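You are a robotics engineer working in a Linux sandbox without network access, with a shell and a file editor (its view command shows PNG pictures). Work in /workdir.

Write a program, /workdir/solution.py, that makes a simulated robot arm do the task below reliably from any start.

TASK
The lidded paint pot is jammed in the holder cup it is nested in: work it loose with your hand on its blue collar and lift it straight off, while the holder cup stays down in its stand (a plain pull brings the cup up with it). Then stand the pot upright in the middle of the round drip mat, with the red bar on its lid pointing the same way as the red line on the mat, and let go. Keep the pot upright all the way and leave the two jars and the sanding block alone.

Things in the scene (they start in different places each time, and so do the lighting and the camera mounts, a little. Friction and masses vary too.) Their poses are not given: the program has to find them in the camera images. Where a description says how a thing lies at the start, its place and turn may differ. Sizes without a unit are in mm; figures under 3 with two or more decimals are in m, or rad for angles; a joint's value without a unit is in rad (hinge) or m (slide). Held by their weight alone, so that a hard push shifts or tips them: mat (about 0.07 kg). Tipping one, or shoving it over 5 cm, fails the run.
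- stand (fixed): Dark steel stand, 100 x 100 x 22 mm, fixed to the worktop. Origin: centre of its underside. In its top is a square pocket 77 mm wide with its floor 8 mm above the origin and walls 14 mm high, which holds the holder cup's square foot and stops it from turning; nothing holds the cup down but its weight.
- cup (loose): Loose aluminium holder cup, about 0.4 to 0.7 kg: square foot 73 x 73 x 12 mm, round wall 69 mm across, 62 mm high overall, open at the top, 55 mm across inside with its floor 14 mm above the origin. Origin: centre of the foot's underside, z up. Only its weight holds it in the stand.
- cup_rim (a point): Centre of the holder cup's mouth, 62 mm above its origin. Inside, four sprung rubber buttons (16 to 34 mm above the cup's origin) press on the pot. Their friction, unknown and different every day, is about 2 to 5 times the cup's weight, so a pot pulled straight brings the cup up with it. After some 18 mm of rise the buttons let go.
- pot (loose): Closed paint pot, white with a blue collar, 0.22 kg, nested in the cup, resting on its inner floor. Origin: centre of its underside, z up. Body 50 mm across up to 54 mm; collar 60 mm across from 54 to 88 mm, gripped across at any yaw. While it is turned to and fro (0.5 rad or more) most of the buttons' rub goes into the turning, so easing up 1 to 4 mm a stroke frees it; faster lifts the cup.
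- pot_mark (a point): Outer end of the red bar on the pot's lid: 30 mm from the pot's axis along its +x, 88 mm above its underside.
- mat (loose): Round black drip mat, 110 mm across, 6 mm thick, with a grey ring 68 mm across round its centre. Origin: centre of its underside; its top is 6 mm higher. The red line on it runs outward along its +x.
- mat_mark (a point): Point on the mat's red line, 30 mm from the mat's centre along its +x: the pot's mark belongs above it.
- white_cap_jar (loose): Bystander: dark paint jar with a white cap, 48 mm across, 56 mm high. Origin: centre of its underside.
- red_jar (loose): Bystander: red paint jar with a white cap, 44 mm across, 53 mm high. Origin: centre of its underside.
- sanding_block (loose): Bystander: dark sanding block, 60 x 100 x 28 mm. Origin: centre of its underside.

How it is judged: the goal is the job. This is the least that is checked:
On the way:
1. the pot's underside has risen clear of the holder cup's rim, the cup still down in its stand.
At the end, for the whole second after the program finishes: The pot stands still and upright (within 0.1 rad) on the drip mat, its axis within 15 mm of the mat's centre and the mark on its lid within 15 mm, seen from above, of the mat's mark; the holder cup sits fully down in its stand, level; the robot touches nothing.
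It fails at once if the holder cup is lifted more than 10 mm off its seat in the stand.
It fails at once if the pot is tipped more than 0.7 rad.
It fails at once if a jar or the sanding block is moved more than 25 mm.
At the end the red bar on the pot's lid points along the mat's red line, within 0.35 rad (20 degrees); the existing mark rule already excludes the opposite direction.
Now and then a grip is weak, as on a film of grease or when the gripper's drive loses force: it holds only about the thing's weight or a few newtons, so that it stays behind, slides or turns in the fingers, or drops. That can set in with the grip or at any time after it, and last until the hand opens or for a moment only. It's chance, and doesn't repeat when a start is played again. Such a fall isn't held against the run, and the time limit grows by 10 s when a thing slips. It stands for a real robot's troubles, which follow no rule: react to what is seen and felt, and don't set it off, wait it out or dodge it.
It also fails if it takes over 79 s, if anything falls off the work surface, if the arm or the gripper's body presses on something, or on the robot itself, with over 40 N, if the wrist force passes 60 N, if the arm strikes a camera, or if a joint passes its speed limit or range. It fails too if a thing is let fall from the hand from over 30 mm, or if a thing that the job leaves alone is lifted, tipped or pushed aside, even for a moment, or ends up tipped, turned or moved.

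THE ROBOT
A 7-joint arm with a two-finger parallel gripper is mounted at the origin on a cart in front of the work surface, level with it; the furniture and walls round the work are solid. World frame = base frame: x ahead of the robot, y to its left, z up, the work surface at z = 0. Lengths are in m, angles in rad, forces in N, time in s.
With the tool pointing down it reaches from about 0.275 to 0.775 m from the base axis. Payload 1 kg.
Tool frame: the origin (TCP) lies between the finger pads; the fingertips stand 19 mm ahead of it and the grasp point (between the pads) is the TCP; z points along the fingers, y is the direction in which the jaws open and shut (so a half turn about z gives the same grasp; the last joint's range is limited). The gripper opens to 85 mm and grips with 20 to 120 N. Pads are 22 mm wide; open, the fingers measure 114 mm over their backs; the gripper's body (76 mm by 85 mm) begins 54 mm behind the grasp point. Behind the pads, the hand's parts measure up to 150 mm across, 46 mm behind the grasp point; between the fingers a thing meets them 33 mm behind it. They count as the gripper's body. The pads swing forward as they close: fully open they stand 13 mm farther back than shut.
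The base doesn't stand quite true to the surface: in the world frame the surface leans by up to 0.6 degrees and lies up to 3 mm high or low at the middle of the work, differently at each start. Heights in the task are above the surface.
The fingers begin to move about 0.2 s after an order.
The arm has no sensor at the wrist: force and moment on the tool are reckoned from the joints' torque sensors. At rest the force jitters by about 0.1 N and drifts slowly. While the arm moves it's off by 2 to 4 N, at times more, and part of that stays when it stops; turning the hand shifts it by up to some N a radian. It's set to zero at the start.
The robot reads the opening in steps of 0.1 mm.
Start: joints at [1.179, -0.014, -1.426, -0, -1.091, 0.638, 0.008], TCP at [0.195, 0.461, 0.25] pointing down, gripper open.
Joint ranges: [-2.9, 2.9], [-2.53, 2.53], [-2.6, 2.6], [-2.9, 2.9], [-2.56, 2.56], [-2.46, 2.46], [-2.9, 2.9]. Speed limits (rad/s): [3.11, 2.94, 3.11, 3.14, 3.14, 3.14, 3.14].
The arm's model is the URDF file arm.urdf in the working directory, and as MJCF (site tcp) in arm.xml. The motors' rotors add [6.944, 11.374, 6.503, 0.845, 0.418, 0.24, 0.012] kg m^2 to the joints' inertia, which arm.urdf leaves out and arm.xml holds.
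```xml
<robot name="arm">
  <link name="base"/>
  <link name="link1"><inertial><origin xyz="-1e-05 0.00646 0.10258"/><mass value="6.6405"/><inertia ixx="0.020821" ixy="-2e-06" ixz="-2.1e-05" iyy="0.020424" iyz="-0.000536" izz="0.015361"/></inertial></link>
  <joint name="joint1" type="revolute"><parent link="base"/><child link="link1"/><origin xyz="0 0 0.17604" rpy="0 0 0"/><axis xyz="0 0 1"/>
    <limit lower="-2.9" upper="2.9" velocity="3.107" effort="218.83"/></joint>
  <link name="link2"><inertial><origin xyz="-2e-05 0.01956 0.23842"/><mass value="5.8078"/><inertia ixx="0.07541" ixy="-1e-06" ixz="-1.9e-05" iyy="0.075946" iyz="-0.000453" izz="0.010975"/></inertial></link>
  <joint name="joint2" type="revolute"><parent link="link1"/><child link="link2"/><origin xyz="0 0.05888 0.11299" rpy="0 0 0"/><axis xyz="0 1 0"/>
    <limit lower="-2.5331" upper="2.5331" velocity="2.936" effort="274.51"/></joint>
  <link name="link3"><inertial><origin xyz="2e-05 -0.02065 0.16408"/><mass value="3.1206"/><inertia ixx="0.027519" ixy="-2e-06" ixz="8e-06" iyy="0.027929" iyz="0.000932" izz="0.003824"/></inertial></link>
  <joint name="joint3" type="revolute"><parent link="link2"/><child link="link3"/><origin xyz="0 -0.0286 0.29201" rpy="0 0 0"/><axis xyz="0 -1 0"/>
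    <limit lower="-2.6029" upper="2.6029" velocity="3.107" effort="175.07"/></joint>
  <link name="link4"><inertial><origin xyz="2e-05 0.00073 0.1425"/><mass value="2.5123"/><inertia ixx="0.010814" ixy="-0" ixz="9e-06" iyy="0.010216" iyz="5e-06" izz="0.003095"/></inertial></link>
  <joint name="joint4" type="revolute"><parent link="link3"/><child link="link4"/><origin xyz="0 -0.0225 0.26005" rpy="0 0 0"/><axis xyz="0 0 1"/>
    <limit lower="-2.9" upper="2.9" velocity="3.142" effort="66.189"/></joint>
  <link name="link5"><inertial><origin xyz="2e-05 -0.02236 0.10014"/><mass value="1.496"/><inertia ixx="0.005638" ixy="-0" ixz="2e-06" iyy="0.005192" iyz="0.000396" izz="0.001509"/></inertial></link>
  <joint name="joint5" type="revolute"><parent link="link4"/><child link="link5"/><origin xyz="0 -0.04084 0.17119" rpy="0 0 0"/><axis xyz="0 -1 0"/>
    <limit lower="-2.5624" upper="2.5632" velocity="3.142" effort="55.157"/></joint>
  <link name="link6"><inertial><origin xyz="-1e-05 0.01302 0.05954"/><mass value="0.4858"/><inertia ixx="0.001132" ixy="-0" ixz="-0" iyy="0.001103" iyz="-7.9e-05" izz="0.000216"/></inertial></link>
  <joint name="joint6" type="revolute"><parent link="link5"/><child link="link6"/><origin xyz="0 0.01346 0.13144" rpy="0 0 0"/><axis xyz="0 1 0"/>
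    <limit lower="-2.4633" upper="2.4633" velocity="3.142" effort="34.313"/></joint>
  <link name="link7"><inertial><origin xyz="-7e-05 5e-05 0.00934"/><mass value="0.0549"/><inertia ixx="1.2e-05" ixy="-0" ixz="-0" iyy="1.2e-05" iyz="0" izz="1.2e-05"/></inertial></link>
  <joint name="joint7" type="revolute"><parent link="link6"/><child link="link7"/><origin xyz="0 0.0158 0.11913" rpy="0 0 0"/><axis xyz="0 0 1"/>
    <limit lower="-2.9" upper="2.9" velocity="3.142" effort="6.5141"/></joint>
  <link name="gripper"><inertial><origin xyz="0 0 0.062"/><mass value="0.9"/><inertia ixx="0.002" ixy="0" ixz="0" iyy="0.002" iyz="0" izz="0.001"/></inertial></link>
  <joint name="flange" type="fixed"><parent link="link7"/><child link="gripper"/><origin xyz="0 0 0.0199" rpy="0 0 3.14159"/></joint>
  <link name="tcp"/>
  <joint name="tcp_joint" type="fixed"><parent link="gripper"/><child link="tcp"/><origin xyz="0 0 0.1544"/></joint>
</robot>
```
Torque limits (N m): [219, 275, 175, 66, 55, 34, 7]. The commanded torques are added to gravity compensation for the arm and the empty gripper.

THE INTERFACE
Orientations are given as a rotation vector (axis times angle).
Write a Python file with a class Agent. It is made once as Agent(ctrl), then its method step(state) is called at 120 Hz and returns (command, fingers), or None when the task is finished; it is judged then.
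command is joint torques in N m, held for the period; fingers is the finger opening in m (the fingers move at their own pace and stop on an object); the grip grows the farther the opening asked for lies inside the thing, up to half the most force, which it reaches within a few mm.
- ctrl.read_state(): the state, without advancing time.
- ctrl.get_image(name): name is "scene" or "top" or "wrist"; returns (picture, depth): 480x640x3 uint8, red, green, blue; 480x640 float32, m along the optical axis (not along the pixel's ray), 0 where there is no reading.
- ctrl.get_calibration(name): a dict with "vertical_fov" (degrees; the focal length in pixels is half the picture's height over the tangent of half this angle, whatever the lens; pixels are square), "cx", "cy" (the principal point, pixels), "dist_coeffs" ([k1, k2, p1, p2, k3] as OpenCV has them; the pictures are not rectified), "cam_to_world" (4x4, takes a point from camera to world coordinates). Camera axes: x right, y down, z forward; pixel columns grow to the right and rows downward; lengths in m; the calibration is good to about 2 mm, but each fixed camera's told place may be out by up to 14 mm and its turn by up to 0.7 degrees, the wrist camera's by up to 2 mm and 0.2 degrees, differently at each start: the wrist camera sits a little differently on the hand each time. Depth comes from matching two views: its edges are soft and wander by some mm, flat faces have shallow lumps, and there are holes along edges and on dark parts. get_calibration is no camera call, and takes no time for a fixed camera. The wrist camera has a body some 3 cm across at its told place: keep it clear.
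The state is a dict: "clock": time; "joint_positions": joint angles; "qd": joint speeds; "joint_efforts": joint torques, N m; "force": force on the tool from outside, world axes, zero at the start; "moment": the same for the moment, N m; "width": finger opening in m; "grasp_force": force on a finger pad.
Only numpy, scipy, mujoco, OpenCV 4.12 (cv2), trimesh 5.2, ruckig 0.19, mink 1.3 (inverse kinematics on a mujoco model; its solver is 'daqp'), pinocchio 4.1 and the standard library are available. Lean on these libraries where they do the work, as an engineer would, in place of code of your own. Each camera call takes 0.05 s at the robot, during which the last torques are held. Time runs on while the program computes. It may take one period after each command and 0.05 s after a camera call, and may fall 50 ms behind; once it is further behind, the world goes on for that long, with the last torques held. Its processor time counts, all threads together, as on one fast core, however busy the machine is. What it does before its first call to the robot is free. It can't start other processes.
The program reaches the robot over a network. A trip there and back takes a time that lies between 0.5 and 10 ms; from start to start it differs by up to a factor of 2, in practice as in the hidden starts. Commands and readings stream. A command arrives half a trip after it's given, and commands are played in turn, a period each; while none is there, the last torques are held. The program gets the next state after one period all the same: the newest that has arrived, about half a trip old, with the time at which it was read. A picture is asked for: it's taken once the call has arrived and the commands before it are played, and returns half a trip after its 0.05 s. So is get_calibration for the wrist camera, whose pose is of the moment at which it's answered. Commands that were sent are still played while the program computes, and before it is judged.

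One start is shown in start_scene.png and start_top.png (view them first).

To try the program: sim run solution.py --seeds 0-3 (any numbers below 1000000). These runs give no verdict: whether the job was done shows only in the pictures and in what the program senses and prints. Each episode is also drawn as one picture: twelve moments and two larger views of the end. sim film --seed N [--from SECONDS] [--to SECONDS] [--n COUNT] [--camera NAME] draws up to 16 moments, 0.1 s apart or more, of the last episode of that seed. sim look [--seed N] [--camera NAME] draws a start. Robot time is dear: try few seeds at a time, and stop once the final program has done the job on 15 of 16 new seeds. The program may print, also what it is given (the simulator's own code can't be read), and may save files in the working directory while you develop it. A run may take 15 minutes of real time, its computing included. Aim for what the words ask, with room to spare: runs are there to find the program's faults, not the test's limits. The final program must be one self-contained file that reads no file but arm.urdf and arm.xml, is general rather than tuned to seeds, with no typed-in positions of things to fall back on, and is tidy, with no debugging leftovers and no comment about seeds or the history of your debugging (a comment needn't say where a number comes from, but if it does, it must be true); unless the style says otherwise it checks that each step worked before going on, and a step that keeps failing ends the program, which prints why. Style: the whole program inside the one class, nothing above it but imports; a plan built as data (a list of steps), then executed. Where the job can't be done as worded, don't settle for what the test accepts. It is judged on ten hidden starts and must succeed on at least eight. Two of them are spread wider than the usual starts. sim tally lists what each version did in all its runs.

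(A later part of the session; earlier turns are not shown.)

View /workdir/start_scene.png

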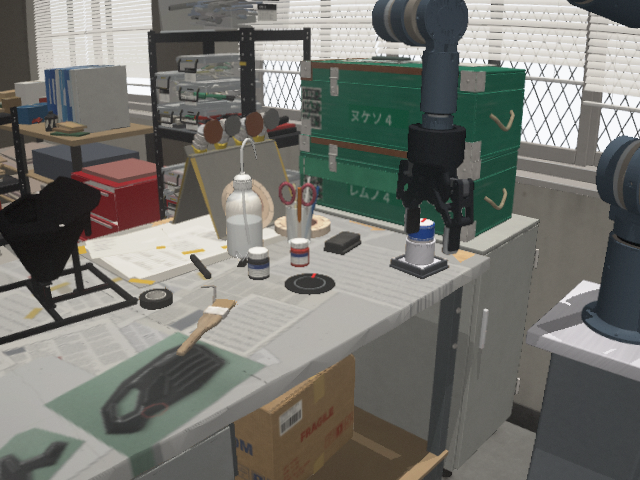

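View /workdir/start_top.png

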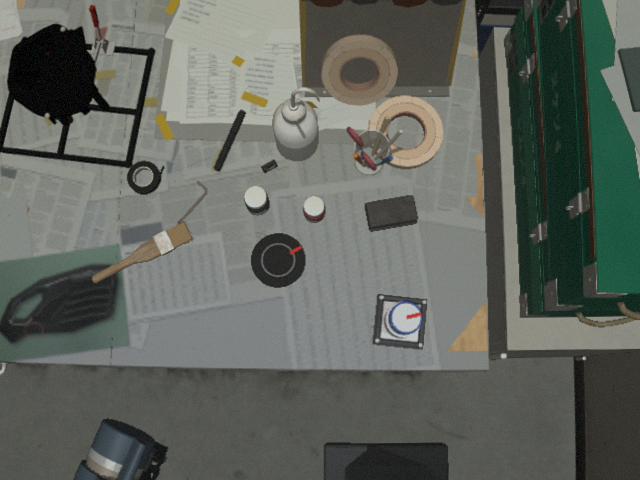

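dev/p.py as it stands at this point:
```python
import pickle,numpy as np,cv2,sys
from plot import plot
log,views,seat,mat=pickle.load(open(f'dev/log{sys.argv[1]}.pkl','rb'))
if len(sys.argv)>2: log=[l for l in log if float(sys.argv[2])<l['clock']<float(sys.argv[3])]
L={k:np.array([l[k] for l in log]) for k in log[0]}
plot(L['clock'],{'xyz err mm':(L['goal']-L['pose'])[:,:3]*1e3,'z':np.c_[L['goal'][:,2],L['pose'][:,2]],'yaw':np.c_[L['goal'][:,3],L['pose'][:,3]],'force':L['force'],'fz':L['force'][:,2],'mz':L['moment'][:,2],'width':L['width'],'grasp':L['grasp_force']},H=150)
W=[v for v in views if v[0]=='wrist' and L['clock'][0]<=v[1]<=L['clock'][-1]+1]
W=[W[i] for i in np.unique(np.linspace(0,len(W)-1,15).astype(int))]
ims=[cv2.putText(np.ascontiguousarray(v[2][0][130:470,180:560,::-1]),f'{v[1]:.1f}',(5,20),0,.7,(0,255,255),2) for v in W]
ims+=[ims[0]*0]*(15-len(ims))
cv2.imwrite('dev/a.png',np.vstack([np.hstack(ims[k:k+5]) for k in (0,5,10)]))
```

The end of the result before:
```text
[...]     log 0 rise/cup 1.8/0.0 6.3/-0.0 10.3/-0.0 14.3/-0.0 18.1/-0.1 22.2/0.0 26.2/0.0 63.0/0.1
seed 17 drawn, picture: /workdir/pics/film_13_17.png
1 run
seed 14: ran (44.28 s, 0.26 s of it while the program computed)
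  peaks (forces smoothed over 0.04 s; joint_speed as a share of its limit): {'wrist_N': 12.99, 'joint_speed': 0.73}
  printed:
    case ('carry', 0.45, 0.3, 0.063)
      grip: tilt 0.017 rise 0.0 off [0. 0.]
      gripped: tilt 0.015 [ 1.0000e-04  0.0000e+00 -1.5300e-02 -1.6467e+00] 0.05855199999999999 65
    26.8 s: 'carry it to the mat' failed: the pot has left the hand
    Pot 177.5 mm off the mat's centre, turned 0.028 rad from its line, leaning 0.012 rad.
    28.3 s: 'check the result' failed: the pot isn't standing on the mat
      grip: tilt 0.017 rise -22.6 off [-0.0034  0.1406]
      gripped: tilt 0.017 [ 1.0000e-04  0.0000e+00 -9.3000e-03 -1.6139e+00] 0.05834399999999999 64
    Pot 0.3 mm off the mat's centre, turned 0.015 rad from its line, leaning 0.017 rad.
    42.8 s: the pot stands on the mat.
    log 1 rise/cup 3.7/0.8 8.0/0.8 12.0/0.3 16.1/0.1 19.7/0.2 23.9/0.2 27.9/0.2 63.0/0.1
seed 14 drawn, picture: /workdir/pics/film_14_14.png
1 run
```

```bash
cd /workdir; sim film --seed 17 --from 25.2 --to 26.8 --n 16 --camera wrist; python dev/p.py 0 7 14
```

View /workdir/pics/part_4_17.png

View /workdir/dev/b.png

```text
picture: /workdir/pics/part_4_17.png
```

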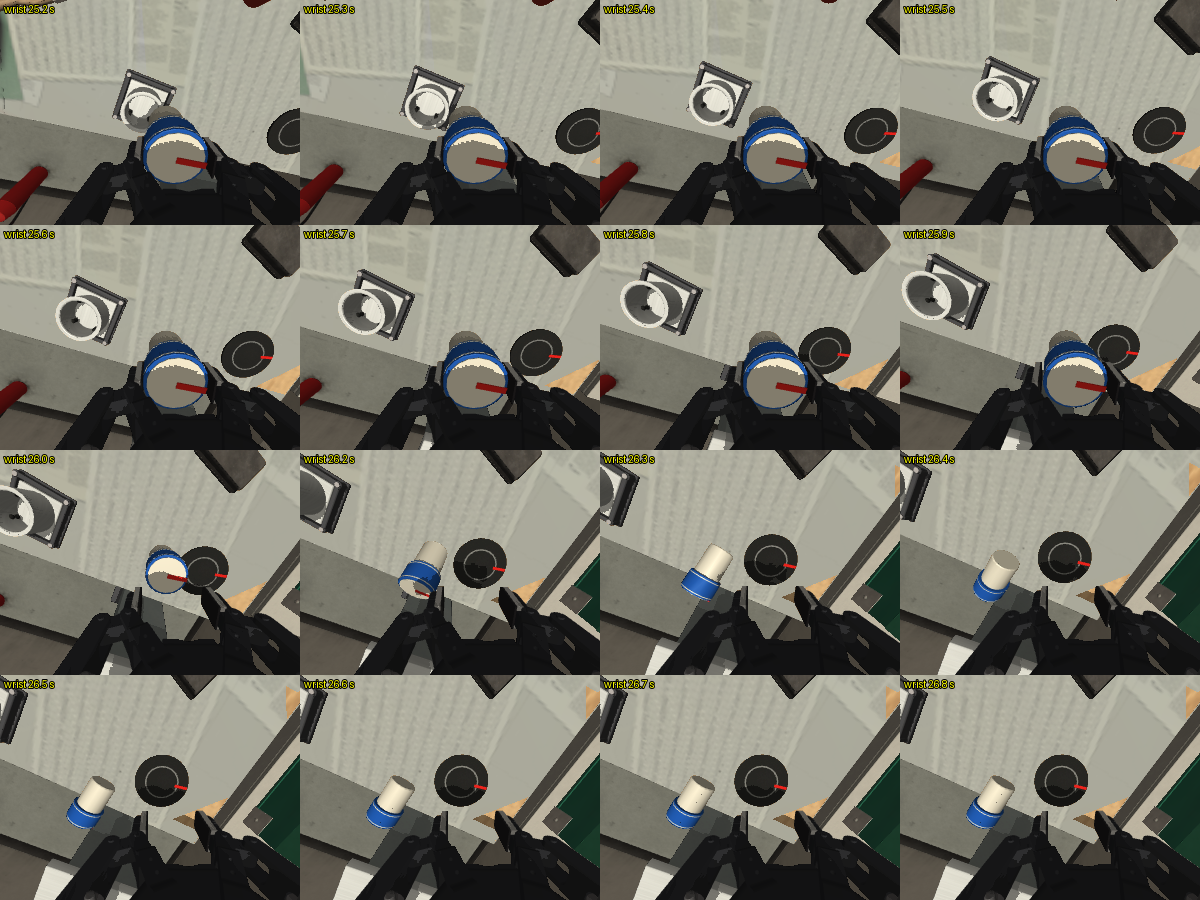

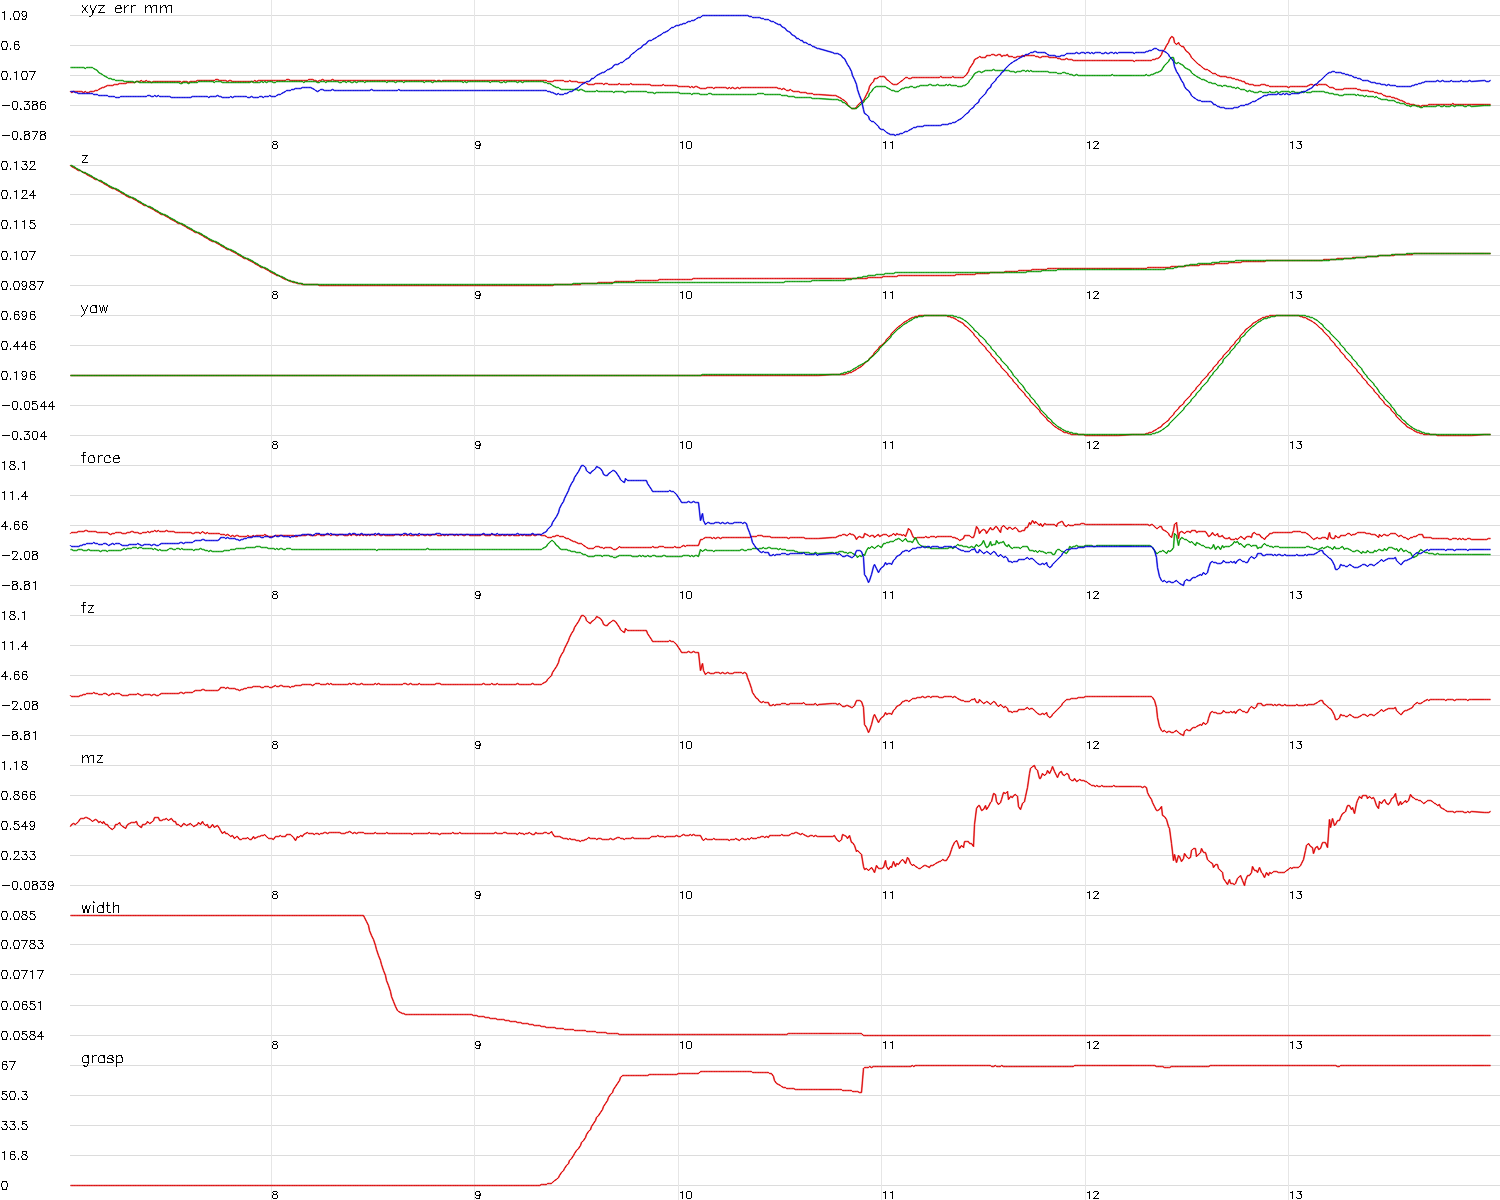

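```bash
cd /workdir; rm -f dev/log*.pkl; cat solution.py; awk 'length>100{print FILENAME": "FNR}' solution.py
```

```text
from collections import Counter, namedtuple

import cv2
import mink
import mujoco
import numpy as np
from ruckig import InputParameter, Ruckig, Synchronization, Trajectory
from scipy.optimize import least_squares
from scipy.spatial.transform import Rotation


class Agent:
    """Twists the paint pot out of its holder cup and stands it on the drip mat.

    The plan is a list of steps. Each step is a generator that yields once per
    control period and raises Fault if its check fails; the plan then goes on
    from the step's `retry` step. Hand goals are (x, y, z, yaw), tool pointing down;
    the tool leans only to pick up a pot that has come to rest leaning.
    """

    class Fault(Exception):
        """A step's check has failed."""

    Step = namedtuple("Step", "name action retry")
    View = namedtuple("View", "rgb depth matrix distortion pose")
    Disc = namedtuple("Disc", "centre normal heading score")     # a round top face with a red mark
    Pace = namedtuple("Pace", "speed accel turn_speed turn_accel")

    DT = 1 / 120
    UP = np.array([0.0, 0.0, 1.0])
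    MAX_FAULTS = 4                      # per step

    # The things
    POT_HEIGHT = 0.088
    LID_RADIUS = 0.0275                 # white face inside the blue collar
    COLLAR_WIDTH = 0.060
    RIM_ABOVE_SEAT = 0.048              # cup's rim over the nested pot's underside
    RIM_RADII = (0.030, 0.033)
    BUTTON_REACH = 0.018                # rise at which the buttons let go
    MAT_RADIUS = 0.055
    MAT_THICKNESS = 0.006
    REACH = (0.275, 0.775)

    # The job
    OPEN, SHUT = 0.085, 0.050
    GRIP_DEPTH = 0.016                  # TCP under the lid
    BENCH_GRIP_DEPTH = 0.010            # keeps the fingertips above the jars
    HOVER = 0.055                       # TCP over the lid, for looking at it
    SWING = 1.0                         # turn per stroke
    STROKE_RISE = 0.002
    MAX_CYCLES = 14                     # of two strokes each
    LOOSE_RISE = BUTTON_REACH + 0.006
    CLEARANCE = 0.015
    UPRIGHT = 0.05                      # a smaller lean is taken as none
    CUP_LIFT_LIMIT = 0.002
    FIRM_GRIP = 25.0
    TRAVEL = Pace(0.35, 1.0, 1.8, 6.0)
    CARRY = Pace(0.25, 0.7, 1.5, 4.0)
    NEAR = Pace(0.08, 0.4, 1.5, 4.0)
    TWIST = Pace(0.02, 0.2, 2.0, 12.0)
    PULL = Pace(0.03, 0.2, 1.0, 4.0)
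    TOUCH = Pace(0.01, 0.1, 1.0, 4.0)

    # Joint servo
    BANDWIDTH = np.array([22, 22, 22, 25, 25, 25, 28.0])
    DAMPING_RATIO = 0.8
    INTEGRAL_RATE = 4.0
    DRY_FRICTION = np.array([6.0, 14.0, 8.0, 2.0, 1.6, 1.1, 0.3])
    VISCOUS_FRICTION = np.array([4.5, 10.0, 6.0, 1.0, 0.7, 0.4, 0.2])
    TORQUE_LIMIT = 0.5 * np.array([219, 275, 175, 66, 55, 34, 7.0])

    def __init__(self, ctrl):
        cv2.setNumThreads(1)
        self.model = mujoco.MjModel.from_xml_path("arm.xml")
        self.model.opt.gravity[:] = 0           # the robot compensates gravity itself
        self.data = mujoco.MjData(self.model)
        self.reference = mink.Configuration(self.model)
        self.hand_task = mink.FrameTask("tcp", "site", 1.0, 0.3)
        self.posture_task = mink.PostureTask(
            self.model, [1e-4, 1e-3, 1e-3, 1e-2, 1e-3, 1e-3, 1e-4], gain=0.02)

        self.ctrl = ctrl
        self.state = ctrl.read_state()
        self.calibration = {name: ctrl.get_calibration(name) for name in ("top", "wrist")}
        hand = self.hand_pose()
        self.camera_on_hand = np.linalg.inv(hand) @ self.calibration["wrist"]["cam_to_world"]
        self.home = np.r_[hand[:3, 3], self.yaw_of(hand)]
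        self.goal = self.home.copy()
        self.lean = np.zeros(2)                 # rotation vector about x and y
        self.fingers = self.OPEN
        self.reference.update(self.state["joint_positions"])
        self.posture_task.set_target(self.state["joint_positions"])
        self.follow_goal()
        self.reference_speed = np.zeros(7)
        self.error_sum = np.zeros(7)

        self.lid = None         # Disc: the pot's lid as last seen
        self.mat = None         # Disc: the mat's top face
        self.seat = None        # the lid's centre with the pot fully nested
        self.rim = None         # the height of the seated cup's rim
        self.held = None        # the lid's (x, y, z, heading) in the hand when gripped
        self.program = self.execute(self.make_plan())

    def step(self, state):
        self.state = state
        try:
            next(self.program)
        except StopIteration:
            return None
        return self.servo(), self.fingers

    # ------------------------------------------------------------------ plan

    def make_plan(self):
        return [
            self.Step("survey the bench", self.survey, retry="survey the bench"),
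            self.Step("measure the mat", self.measure_mat, retry="survey the bench"),
            self.Step("measure the pot", self.measure_pot, retry="survey the bench"),
            self.Step("grip the collar", self.grip, retry="measure the pot"),
            self.Step("work the pot loose", self.work_loose, retry="measure the pot"),
            self.Step("lift the pot clear", self.lift_clear, retry="measure the pot"),
            self.Step("carry it to the mat", self.carry, retry="check the result"),
            self.Step("stand it on the mat", self.stand_on_mat, retry="check the result"),
            self.Step("let go", self.let_go, retry="let go"),
            self.Step("check the result", self.check_result, retry="measure the pot"),
        ]

    def execute(self, plan):
        names = [step.name for step in plan]
        faults = Counter()
        index = 0
        while index < len(plan):
            step = plan[index]
            try:
                yield from step.action()
                index += 1
            except self.Fault as fault:
                faults[step.name] += 1
                print(f"{self.state['clock']:.1f} s: '{step.name}' failed: {fault}")
                yield from self.back_off()
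                if faults[step.name] == self.MAX_FAULTS:
                    print(f"Giving up: '{step.name}' keeps failing ({fault}).")
                    return
                index = names.index(step.retry)
        print(f"{self.state['clock']:.1f} s: the pot stands on the mat.")

    def require(self, condition, complaint):
        if not condition:
            raise self.Fault(complaint)

    # ----------------------------------------------------------------- steps

    def survey(self):
        """Finds pot and mat roughly, from above, with the arm out of the way."""
        yield from self.move(self.home, self.TRAVEL)
        view = yield from self.look("top")
        marks = [mark for mark in self.red_marks(view, np.zeros(3), self.REACH[1], 0.002)
                 if self.REACH[0] < np.hypot(*mark[:2]) < self.REACH[1] and abs(mark[2]) < 0.2]
        self.lid = self.best(self.fit_lid(view, mark) for mark in marks)
        self.require(self.lid, "no upright pot in the top view")
        self.mat = self.mat or self.best(self.fit_mat(view, mark) for mark in marks)
        self.require(self.mat, "no mat in the top view")

    def measure_mat(self):
        x, y, _ = self.mat.centre
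        height = self.lid.centre[2] + self.HOVER
        yield from self.move([x, y, height, np.arctan2(y, x)], self.TRAVEL)
        seen = self.update_mat((yield from self.look("wrist")))
        # On a later pass the pot may be hiding the mat, which was measured before.
        self.require(seen or self.seat is not None, "the wrist camera doesn't see the mat")

    def measure_pot(self):
        """Measures the lid; the first time from two yaws, to true up the wrist camera."""
        if self.seat is None:
            centres, hands = [], []
            for twist in (0.7, -0.7):
                yield from self.hover_over_lid(twist)
                centres.append(self.lid.centre[:2])
                hands.append(self.hand_pose()[:2, :2])
            shift = np.linalg.solve(hands[0] - hands[1], centres[0] - centres[1])
            self.require(np.linalg.norm(shift) < 0.008, "two views of the lid disagree")
            self.camera_on_hand[:2, 3] -= shift
        view = yield from self.hover_over_lid(self.grip_twist())
        if np.linalg.norm(self.lid.centre[:2] - self.goal[:2]) > 0.01:
            view = yield from self.hover_over_lid(self.grip_twist())
        self.require(self.tilt(self.lid) < 0.4, "the pot leans too far to be picked up")
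        if self.seat is None:
            self.rim = self.rim_height(view, self.lid.centre)
            self.seat = self.lid.centre

    def grip(self):
        """Takes the collar along the pot's axis and, if the pot leans, rights it."""
        tilt = self.tilt(self.lid)
        axis = self.lid.normal if tilt > self.UPRIGHT else self.UP
        lean = np.cross(self.UP, axis)[:2]
        centre, yaw = self.lid.centre, self.goal[3]
        depth = self.GRIP_DEPTH if self.over_cup() else self.BENCH_GRIP_DEPTH
        yield from self.move([*(centre + 0.025 * axis), yaw], self.NEAR, lean=lean)
        blocked = yield from self.move([*(centre - depth * axis), yaw], self.PULL, 10.0, lean)
        self.require(not blocked, "the fingers met something on the way down")
        yield from self.squeeze()
        width, force = self.state["width"], self.state["grasp_force"]
        self.require(abs(width - self.COLLAR_WIDTH) < 0.005 and force > self.FIRM_GRIP,
                     f"no firm grip on the collar ({width * 1000:.1f} mm, {force:.0f} N)")
        yield from self.see_lid()
        self.held = self.lid_in_hand()
        if tilt > self.UPRIGHT:
            foot = centre - self.POT_HEIGHT * axis
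            if np.linalg.norm((foot - self.seat)[:2]) < 0.008:
                foot[:2] = self.seat[:2]
            height = self.POT_HEIGHT - depth + tilt * self.COLLAR_WIDTH / 2
            yield from self.move([*(foot + height * self.UP), yaw], self.PULL)
            yield from self.check_grip()

    def work_loose(self):
        """Turns the pot to and fro, easing it up, until the buttons have let go."""
        if not self.over_cup():
            return
        x, y, _, middle = self.goal
        cup_is_down = True
        for _ in range(self.MAX_CYCLES):
            for yaw in (middle + self.SWING / 2, middle - self.SWING / 2):
                # Turning without rising lets a lifted cup sink back.
                share = abs(yaw - self.goal[3]) / self.SWING if cup_is_down else 0.0
                yield from self.move([x, y, self.goal[2] + share * self.STROKE_RISE, yaw], self.TWIST)
            cup_is_down = self.cup_is_down((yield from self.check_grip()))
            if cup_is_down and self.rise() > self.LOOSE_RISE:
                yield from self.move([x, y, self.goal[2], middle], self.TWIST)
                return
        raise self.Fault("the pot doesn't come free of the cup")

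    def lift_clear(self):
        """Lifts straight up until the pot's underside is above the cup's rim."""
        to_go = self.RIM_ABOVE_SEAT + self.CLEARANCE - self.rise()
        if np.linalg.norm((self.lid.centre - self.mat.centre)[:2]) < self.MAT_RADIUS / 2:
            to_go = self.CLEARANCE      # only its place on the mat needs correcting
        nested = self.over_cup()
        snagged = yield from self.move(self.goal + [0, 0, to_go, 0],
                                       self.PULL if nested else self.NEAR, 5.0 if nested else None)
        view = yield from self.check_grip()
        self.require(not snagged, "the pot still drags on the cup")
        self.require(not nested or self.cup_is_down(view), "the cup has come up")

    def carry(self):
        yield from self.move(self.hand_goal_for_mat(), self.CARRY)
        yield from self.check_grip(slide=0.012, turn=np.pi)

    def stand_on_mat(self):
        gap = self.underside() - self.mat.centre[2]
        yield from self.move(self.hand_goal_for_mat() - [0, 0, max(gap - 0.04, 0), 0], self.NEAR)
        yield from self.check_grip(slide=0.012, turn=np.pi)
        yield from self.touch_down(self.mat.centre[2])
        yield from self.see_lid()
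        self.require(self.at_mat_height(), "the pot isn't resting on the mat")

    def let_go(self):
        yield from self.release()
        self.require(self.state["width"] > self.COLLAR_WIDTH + 0.015, "the fingers didn't open")

    def check_result(self):
        self.update_mat((yield from self.see_lid()))
        offset = np.linalg.norm((self.lid.centre - self.mat.centre)[:2])
        turn = abs(self.wrap(self.lid.heading - self.mat.heading))
        tilt = self.tilt(self.lid)
        print(f"Pot {offset * 1000:.1f} mm off the mat's centre, turned {turn:.3f} rad "
              f"from its line, leaning {tilt:.3f} rad.")
        self.require(self.at_mat_height() and tilt < 0.08, "the pot isn't standing on the mat")
        self.require(offset < 0.006 and turn < 0.12, "the pot isn't lined up with the mat")

    # -------------------------------------------------------------- handling

    def back_off(self):
        """After a fault: rests the pot on what is under it, opens and rises."""
        if self.held is not None and self.state["width"] > self.COLLAR_WIDTH - 0.005:
            if self.over_cup():
                support = self.seat[2] - self.POT_HEIGHT + self.BUTTON_REACH - 0.004
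            else:
                support = self.mat.centre[2] - self.MAT_THICKNESS
            yield from self.touch_down(support)
        yield from self.release()

    def touch_down(self, support):
        """Lowers the pot until it is felt to rest, at about the given height."""
        gap = self.underside() - support
        if gap > 0.012:
            if (yield from self.move(self.goal - [0, 0, gap - 0.012, 0], self.PULL, 6.0)):
                return
            gap = 0.012
        if gap > -0.004:
            yield from self.move(self.goal - [0, 0, gap + 0.004, 0], self.TOUCH, 4.0)

    def squeeze(self):
        """Closes gently, the hand giving way upward as the pads swing forward."""
        yield from self.set_fingers(self.COLLAR_WIDTH + 0.003)
        tare = self.state["force"][2]
        for opening in np.linspace(self.fingers, self.SHUT, round(1.8 / self.DT)):
            self.fingers = opening
            push = self.state["force"][2] - tare
            self.goal[2] += 0.0003 * np.clip(push - 3.0, 0, 20) * self.DT
            yield

    def release(self):
        yield from self.set_fingers(self.OPEN)
        self.held = None
        if self.lid:
            height = max(self.goal[2], self.lid.centre[2] + self.HOVER)
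            yield from self.move([*self.goal[:2], height, self.goal[3]], self.CARRY)

    def check_grip(self, slide=0.003, turn=0.2):
        """Checks that the lid still lies in the hand as gripped; returns the view."""
        self.require(self.state["width"] > self.COLLAR_WIDTH - 0.005, "the pot has left the hand")
        view = yield from self.see_lid()
        self.require(self.state["grasp_force"] > self.FIRM_GRIP, "the grip has gone weak")
        change = self.lid_in_hand() - self.held
        slid, turned = np.linalg.norm(change[:3]), abs(self.wrap(change[3]))
        self.require(slid < slide and turned < turn,
                     f"the pot slipped in the fingers ({slid * 1000:.1f} mm, {turned:.2f} rad)")
        return view

    def hover_over_lid(self, twist):
        """Measures the lid from above, the hand turned by `twist`; returns the view."""
        x, y, z = self.lid.centre
        yield from self.move([x, y, z + self.HOVER, np.arctan2(y, x) + twist], self.TRAVEL)
        return (yield from self.see_lid())

    def see_lid(self):
        """Updates the lid from the wrist camera; returns the view."""
        for _ in range(2):
            view = yield from self.look("wrist")
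            under_hand = self.goal[:3] - [0, 0, 0.02]
            marks = self.red_marks(view, under_hand, 0.1, 0.001)
            lid = self.best(self.fit_lid(view, mark) for mark in marks)
            if lid:
                self.lid = lid
                return view
        raise self.Fault("the wrist camera doesn't see the lid")

    def update_mat(self, view):
        """Updates the mat from a wrist view; returns whether it was seen."""
        marks = self.red_marks(view, self.mat.centre, 0.12, 0.001)
        mat = self.best(self.fit_mat(view, mark) for mark in marks)
        self.mat = mat or self.mat
        return mat is not None

    def lid_in_hand(self):
        hand = self.hand_pose()
        return np.r_[hand[:3, :3].T @ (self.lid.centre - hand[:3, 3]),
                     self.lid.heading - self.yaw_of(hand)]

    def hand_goal_for_mat(self):
        """The hand goal, at the present height, that lines the held pot up with the mat."""
        hand = self.hand_pose()
        x, y, _ = self.mat.centre
        neutral = np.arctan2(y, x)
        yaw = self.yaw_of(hand) + self.mat.heading - self.lid.heading
        yaw = neutral + np.clip(self.wrap(yaw - neutral), -2.6, 2.6)
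        offset = Rotation.from_euler("z", yaw - self.yaw_of(hand)).apply(
            self.lid.centre - hand[:3, 3])
        return np.array([x - offset[0], y - offset[1], self.goal[2], yaw])

    def grip_twist(self):
        """The hand's turn from straight ahead for gripping: half the coming turn,
        the other way, unless the fingers have to keep off a cup beside the pot."""
        lid_bearing, mat_bearing = (np.arctan2(disc.centre[1], disc.centre[0])
                                    for disc in (self.lid, self.mat))
        if self.seat is not None and not self.over_cup():
            x, y, _ = self.seat - self.lid.centre
            if np.hypot(x, y) < 0.11:
                return self.wrap(2 * (np.arctan2(y, x) - lid_bearing)) / 2
        return -self.wrap((self.mat.heading - mat_bearing) - (self.lid.heading - lid_bearing)) / 2

    def at_mat_height(self):
        return abs(self.underside() - self.mat.centre[2]) < 0.005

    def over_cup(self):
        return np.linalg.norm((self.lid.centre - self.seat)[:2]) < 0.03

    def rise(self):
        return self.lid.centre[2] - self.seat[2]

    def underside(self):
        return self.lid.centre[2] - self.POT_HEIGHT

    # ---------------------------------------------------------------- vision

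    def look(self, camera):
        """Lets the arm settle and takes a picture."""
        yield from self.wait(0.15)
        told = self.calibration[camera]
        rgb, depth = self.ctrl.get_image(camera)
        focal = rgb.shape[0] / 2 / np.tan(np.radians(told["vertical_fov"]) / 2)
        matrix = np.array([[focal, 0, told["cx"]], [0, focal, told["cy"]], [0, 0, 1]])
        pose = self.hand_pose() @ self.camera_on_hand if camera == "wrist" else told["cam_to_world"]
        yield
        return self.View(rgb, depth, matrix, np.asarray(told["dist_coeffs"]), np.asarray(pose))

    def rectify(self, view, centre, half, pitch, normal=UP):
        """Resamples a view on a square about `centre`; columns along x, rows along y.

        Returns each cell's colour, its own place, and the point that the depth
        picture gives for it (NaN where there is no reading).
        """
        count = round(half / pitch)
        size = 2 * count + 1
        eye = view.pose[:3, 3]
        column, row = pitch * Rotation.align_vectors(normal, self.UP)[0].as_matrix().T[:2]
        corner = centre - count * (column + row)
        to_camera = view.pose[:3, :3].T @ np.c_[column, row, corner - eye]
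        maps = cv2.initUndistortRectifyMap(view.matrix, view.distortion, np.linalg.inv(to_camera),
                                           np.eye(3), (size, size), cv2.CV_32FC1)
        rgb = cv2.remap(view.rgb, *maps, cv2.INTER_LINEAR).astype(np.float32)
        depth = cv2.remap(view.depth, *maps, cv2.INTER_NEAREST)
        index = np.arange(size)[:, None]
        cells = (corner + index * column)[None] + (index * row)[:, None]
        rays = cells - eye
        scale = np.where(depth > 0, depth, np.nan) / (rays @ view.pose[:3, 2])
        return rgb, cells, eye + rays * scale[..., None]

    @staticmethod
    def is_red(rgb):
        return rgb[..., 0] > 1.6 * np.maximum(rgb[..., 1], rgb[..., 2]) + 12

    def red_marks(self, view, centre, half, pitch):
        """The places of the red patches that are about the size of a mark."""
        rgb, cells, points = self.rectify(view, centre, half, pitch)
        count, labels, stats, _ = cv2.connectedComponentsWithStats(self.is_red(rgb).astype(np.uint8))
        marks = []
        for label in range(1, count):
            if 25e-6 < stats[label, cv2.CC_STAT_AREA] * pitch ** 2 < 600e-6:
                patch = labels == label
                measured = points[patch & np.isfinite(points[..., 2])]
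                marks.append(np.median(measured if len(measured) else cells[patch], axis=0))
        return marks

    def fit_lid(self, view, mark):
        """The lid that a red mark lies on, or None."""
        def blueness(rgb):
            red, blue = rgb[..., 0], rgb[..., 2]
            return np.clip(2 * (blue - red) / (blue + red + 20), 0, 1)

        # The outline, found on a level plane, tells where to measure the true
        # plane; on that the outline is fitted again.
        rough = self.fit_disc(view, mark, self.UP, self.LID_RADIUS, blueness)
        if rough is None:
            return None
        points = self.rectify(view, rough.centre, 0.014, 0.001)[2]
        points = points[np.abs(points[..., 2] - mark[2]) < 0.015] - rough.centre
        if len(points) < 100:
            return None
        *slope, step = np.linalg.lstsq(np.c_[points[:, :2], np.ones(len(points))],
                                       points[:, 2], rcond=None)[0]
        normal = np.r_[np.negative(slope), 1] / np.hypot(1, np.hypot(*slope))
        return self.fit_disc(view, rough.centre + step * self.UP, normal, self.LID_RADIUS, blueness)

    def fit_mat(self, view, mark):
        """The mat that a red mark lies on, or None."""
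        def brightness(rgb):
            return np.log(rgb[..., 1] + 20) / 1.5

        heights = self.rectify(view, mark, 0.12, 0.004)[2][..., 2]
        heights = heights[np.abs(heights - mark[2]) < 0.025]
        if len(heights) < 500:
            return None
        top = np.median(heights) + self.MAT_THICKNESS
        eye = view.pose[:3, 3]
        mark = eye + (mark - eye) * (top - eye[2]) / (mark[2] - eye[2])
        return self.fit_disc(view, mark, self.UP, self.MAT_RADIUS, brightness)

    def fit_disc(self, view, near, normal, radius, feature):
        """Fits a red-marked disc in the plane through `near`, resampled to a radius
        of 50 cells; `feature` steps up outward across its edge. None if there is none."""
        pitch = radius / 50
        rgb, cells, points = self.rectify(view, near, 2.2 * radius, pitch, normal)
        image = cv2.GaussianBlur(feature(rgb), (0, 0), 1.0)

        distance = np.hypot(*np.mgrid[-56:57, -56:57])
        inside, outside = (distance > 40) & (distance < 49), (distance > 50) & (distance < 55)
        template = (outside / outside.sum() - inside / inside.sum()).astype(np.float32)
        rough = np.add(cv2.minMaxLoc(cv2.matchTemplate(image, template, cv2.TM_CCORR))[3], 56)

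        angles = np.linspace(0, 2 * np.pi, 90, endpoint=False)
        spokes = np.c_[np.cos(angles), np.sin(angles)]
        radii = np.arange(43, 57, 0.25)
        samples = (rough + spokes[:, None] * radii[:, None]).astype(np.float32)
        profile = cv2.remap(image, samples, None, cv2.INTER_LINEAR)
        steps = profile[:, 12:] - profile[:, :-12]
        edge = (rough + spokes * radii[6 + steps.argmax(axis=1)][:, None])[steps.max(axis=1) > 0.15]
        if len(edge) < len(angles) / 3:
            return None
        fit = least_squares(lambda c: np.hypot(*(edge - c[:2]).T) - c[2], [*rough, 50],
                            loss="cauchy", f_scale=0.7, max_nfev=15)
        score = np.sum(np.abs(fit.fun) < 1.5) / len(angles)
        centre = cells[0, 0] + fit.x[:2] @ [cells[0, 1] - cells[0, 0], cells[1, 0] - cells[0, 0]]

        off_level = np.abs(points[..., 2] - centre[2]) > 0.02
        red = (cells[self.is_red(rgb) & ~off_level] - centre)[:, :2]
        red = red[np.hypot(*red.T) < radius]
        if abs(fit.x[2] - 50) > 5 or len(red) < 20:
            return None
        along = np.average(red, axis=0, weights=np.hypot(*red.T))
        return self.Disc(centre, normal, np.arctan2(along[1], along[0]), score)

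    def cup_is_down(self, view):
        return self.rim_height(view, self.seat) - self.rim < self.CUP_LIFT_LIMIT

    def rim_height(self, view, seat):
        """The height of the cup's rim on the camera's side."""
        rim = seat + [0, 0, self.RIM_ABOVE_SEAT - self.POT_HEIGHT]
        _, cells, points = self.rectify(view, rim, 0.035, 0.0005)
        outward = (cells - rim)[..., :2]
        radius = np.linalg.norm(outward, axis=-1)
        to_camera = (view.pose[:3, 3] - rim)[:2]
        facing = outward @ to_camera > 0.8 * radius * np.linalg.norm(to_camera)
        heights = points[facing & (radius > self.RIM_RADII[0]) & (radius < self.RIM_RADII[1]), 2]
        heights = heights[np.isfinite(heights)]
        self.require(len(heights) > 20, "the wrist camera doesn't see the cup's rim")
        return np.median(heights)

    @staticmethod
    def best(discs):
        """The disc with most of its outline found, if that is enough."""
        found = [disc for disc in discs if disc and disc.score > 0.45]
        return max(found, key=lambda disc: disc.score, default=None)

    @staticmethod
    def tilt(disc):
        return np.arccos(disc.normal[2])

    # ---------------------------------------------------------------- motion

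    def move(self, target, pace, force_limit=None, lean=(0.0, 0.0)):
        """Moves the hand in a straight line. Returns True if it stopped early
        because the vertical force against the motion grew by `force_limit`."""
        request = InputParameter(6)
        request.current_position = [*self.goal, *self.lean]
        request.target_position = [*target, *lean]
        request.max_velocity = [pace.speed] * 3 + [pace.turn_speed] + [0.4] * 2
        request.max_acceleration = [pace.accel] * 3 + [pace.turn_accel] + [2.0] * 2
        request.max_jerk = [12 * limit for limit in request.max_acceleration]
        request.synchronization = Synchronization.Phase
        path = Trajectory(6)
        Ruckig(6).calculate(request, path)

        against = np.sign(self.goal[2] - target[2])
        tare, load = self.state["force"][2], 0.0
        for time in np.arange(0, path.duration, self.DT) + self.DT:
            self.goal, self.lean = np.split(np.array(path.at_time(min(time, path.duration))[0]), [4])
            yield
            load += 0.4 * (against * (self.state["force"][2] - tare) - load)
            if force_limit and load > force_limit:
                reached = [*self.goal[:2], self.hand_pose()[2, 3], self.goal[3]]
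                yield from self.move(reached, self.NEAR, lean=self.lean)
                return True
        return False

    def set_fingers(self, opening):
        """Orders an opening and waits until the fingers have stopped."""
        self.fingers = opening
        yield from self.wait(0.3)
        for _ in range(15):
            width = self.state["width"]
            yield from self.wait(0.1)
            if abs(self.state["width"] - width) < 0.0003:
                return

    def wait(self, seconds):
        for _ in range(round(seconds / self.DT)):
            yield

    def follow_goal(self):
        """Steps the reference joints to the hand goal; returns their speeds."""
        down = (mink.SO3.exp(np.r_[self.lean, 0]) @ mink.SO3.from_z_radians(self.goal[3])
                @ mink.SO3.from_x_radians(np.pi))
        self.hand_task.set_target(mink.SE3.from_rotation_and_translation(down, self.goal[:3]))
        speed = mink.solve_ik(self.reference, [self.hand_task, self.posture_task],
                              self.DT, "daqp", damping=1e-9)
        self.reference.integrate_inplace(speed, self.DT)
        return speed

    def servo(self):
        """Computed-torque PID on the reference joints, with friction fed forward."""
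        speed = self.follow_goal()
        accel = np.clip((speed - self.reference_speed) / self.DT, -15, 15)
        self.reference_speed = speed
        error = self.reference.q - speed * self.DT - self.state["joint_positions"]
        self.error_sum = np.clip(self.error_sum + error * self.DT, -0.03, 0.03)

        self.data.qpos[:] = self.state["joint_positions"]
        self.data.qvel[:] = self.state["qd"]
        self.data.qacc[:] = (
            accel + self.BANDWIDTH ** 2 * (error + self.INTEGRAL_RATE * self.error_sum)
            + 2 * self.DAMPING_RATIO * self.BANDWIDTH * (speed - self.state["qd"]))
        mujoco.mj_inverse(self.model, self.data)
        friction = self.DRY_FRICTION * np.tanh(speed / 0.003) + self.VISCOUS_FRICTION * speed
        return np.clip(self.data.qfrc_inverse + friction, -self.TORQUE_LIMIT, self.TORQUE_LIMIT)

    def hand_pose(self):
        self.data.qpos[:] = self.state["joint_positions"]
        mujoco.mj_kinematics(self.model, self.data)
        site = self.data.site("tcp")
        pose = np.eye(4)
        pose[:3, :3], pose[:3, 3] = site.xmat.reshape(3, 3), site.xpos
        return pose

    @staticmethod
    def yaw_of(pose):
        return np.arctan2(pose[1, 0], pose[0, 0])

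    @staticmethod
    def wrap(angle):
        return (angle + np.pi) % (2 * np.pi) - np.pi
solution.py: 225
solution.py: 426
solution.py: 547
```

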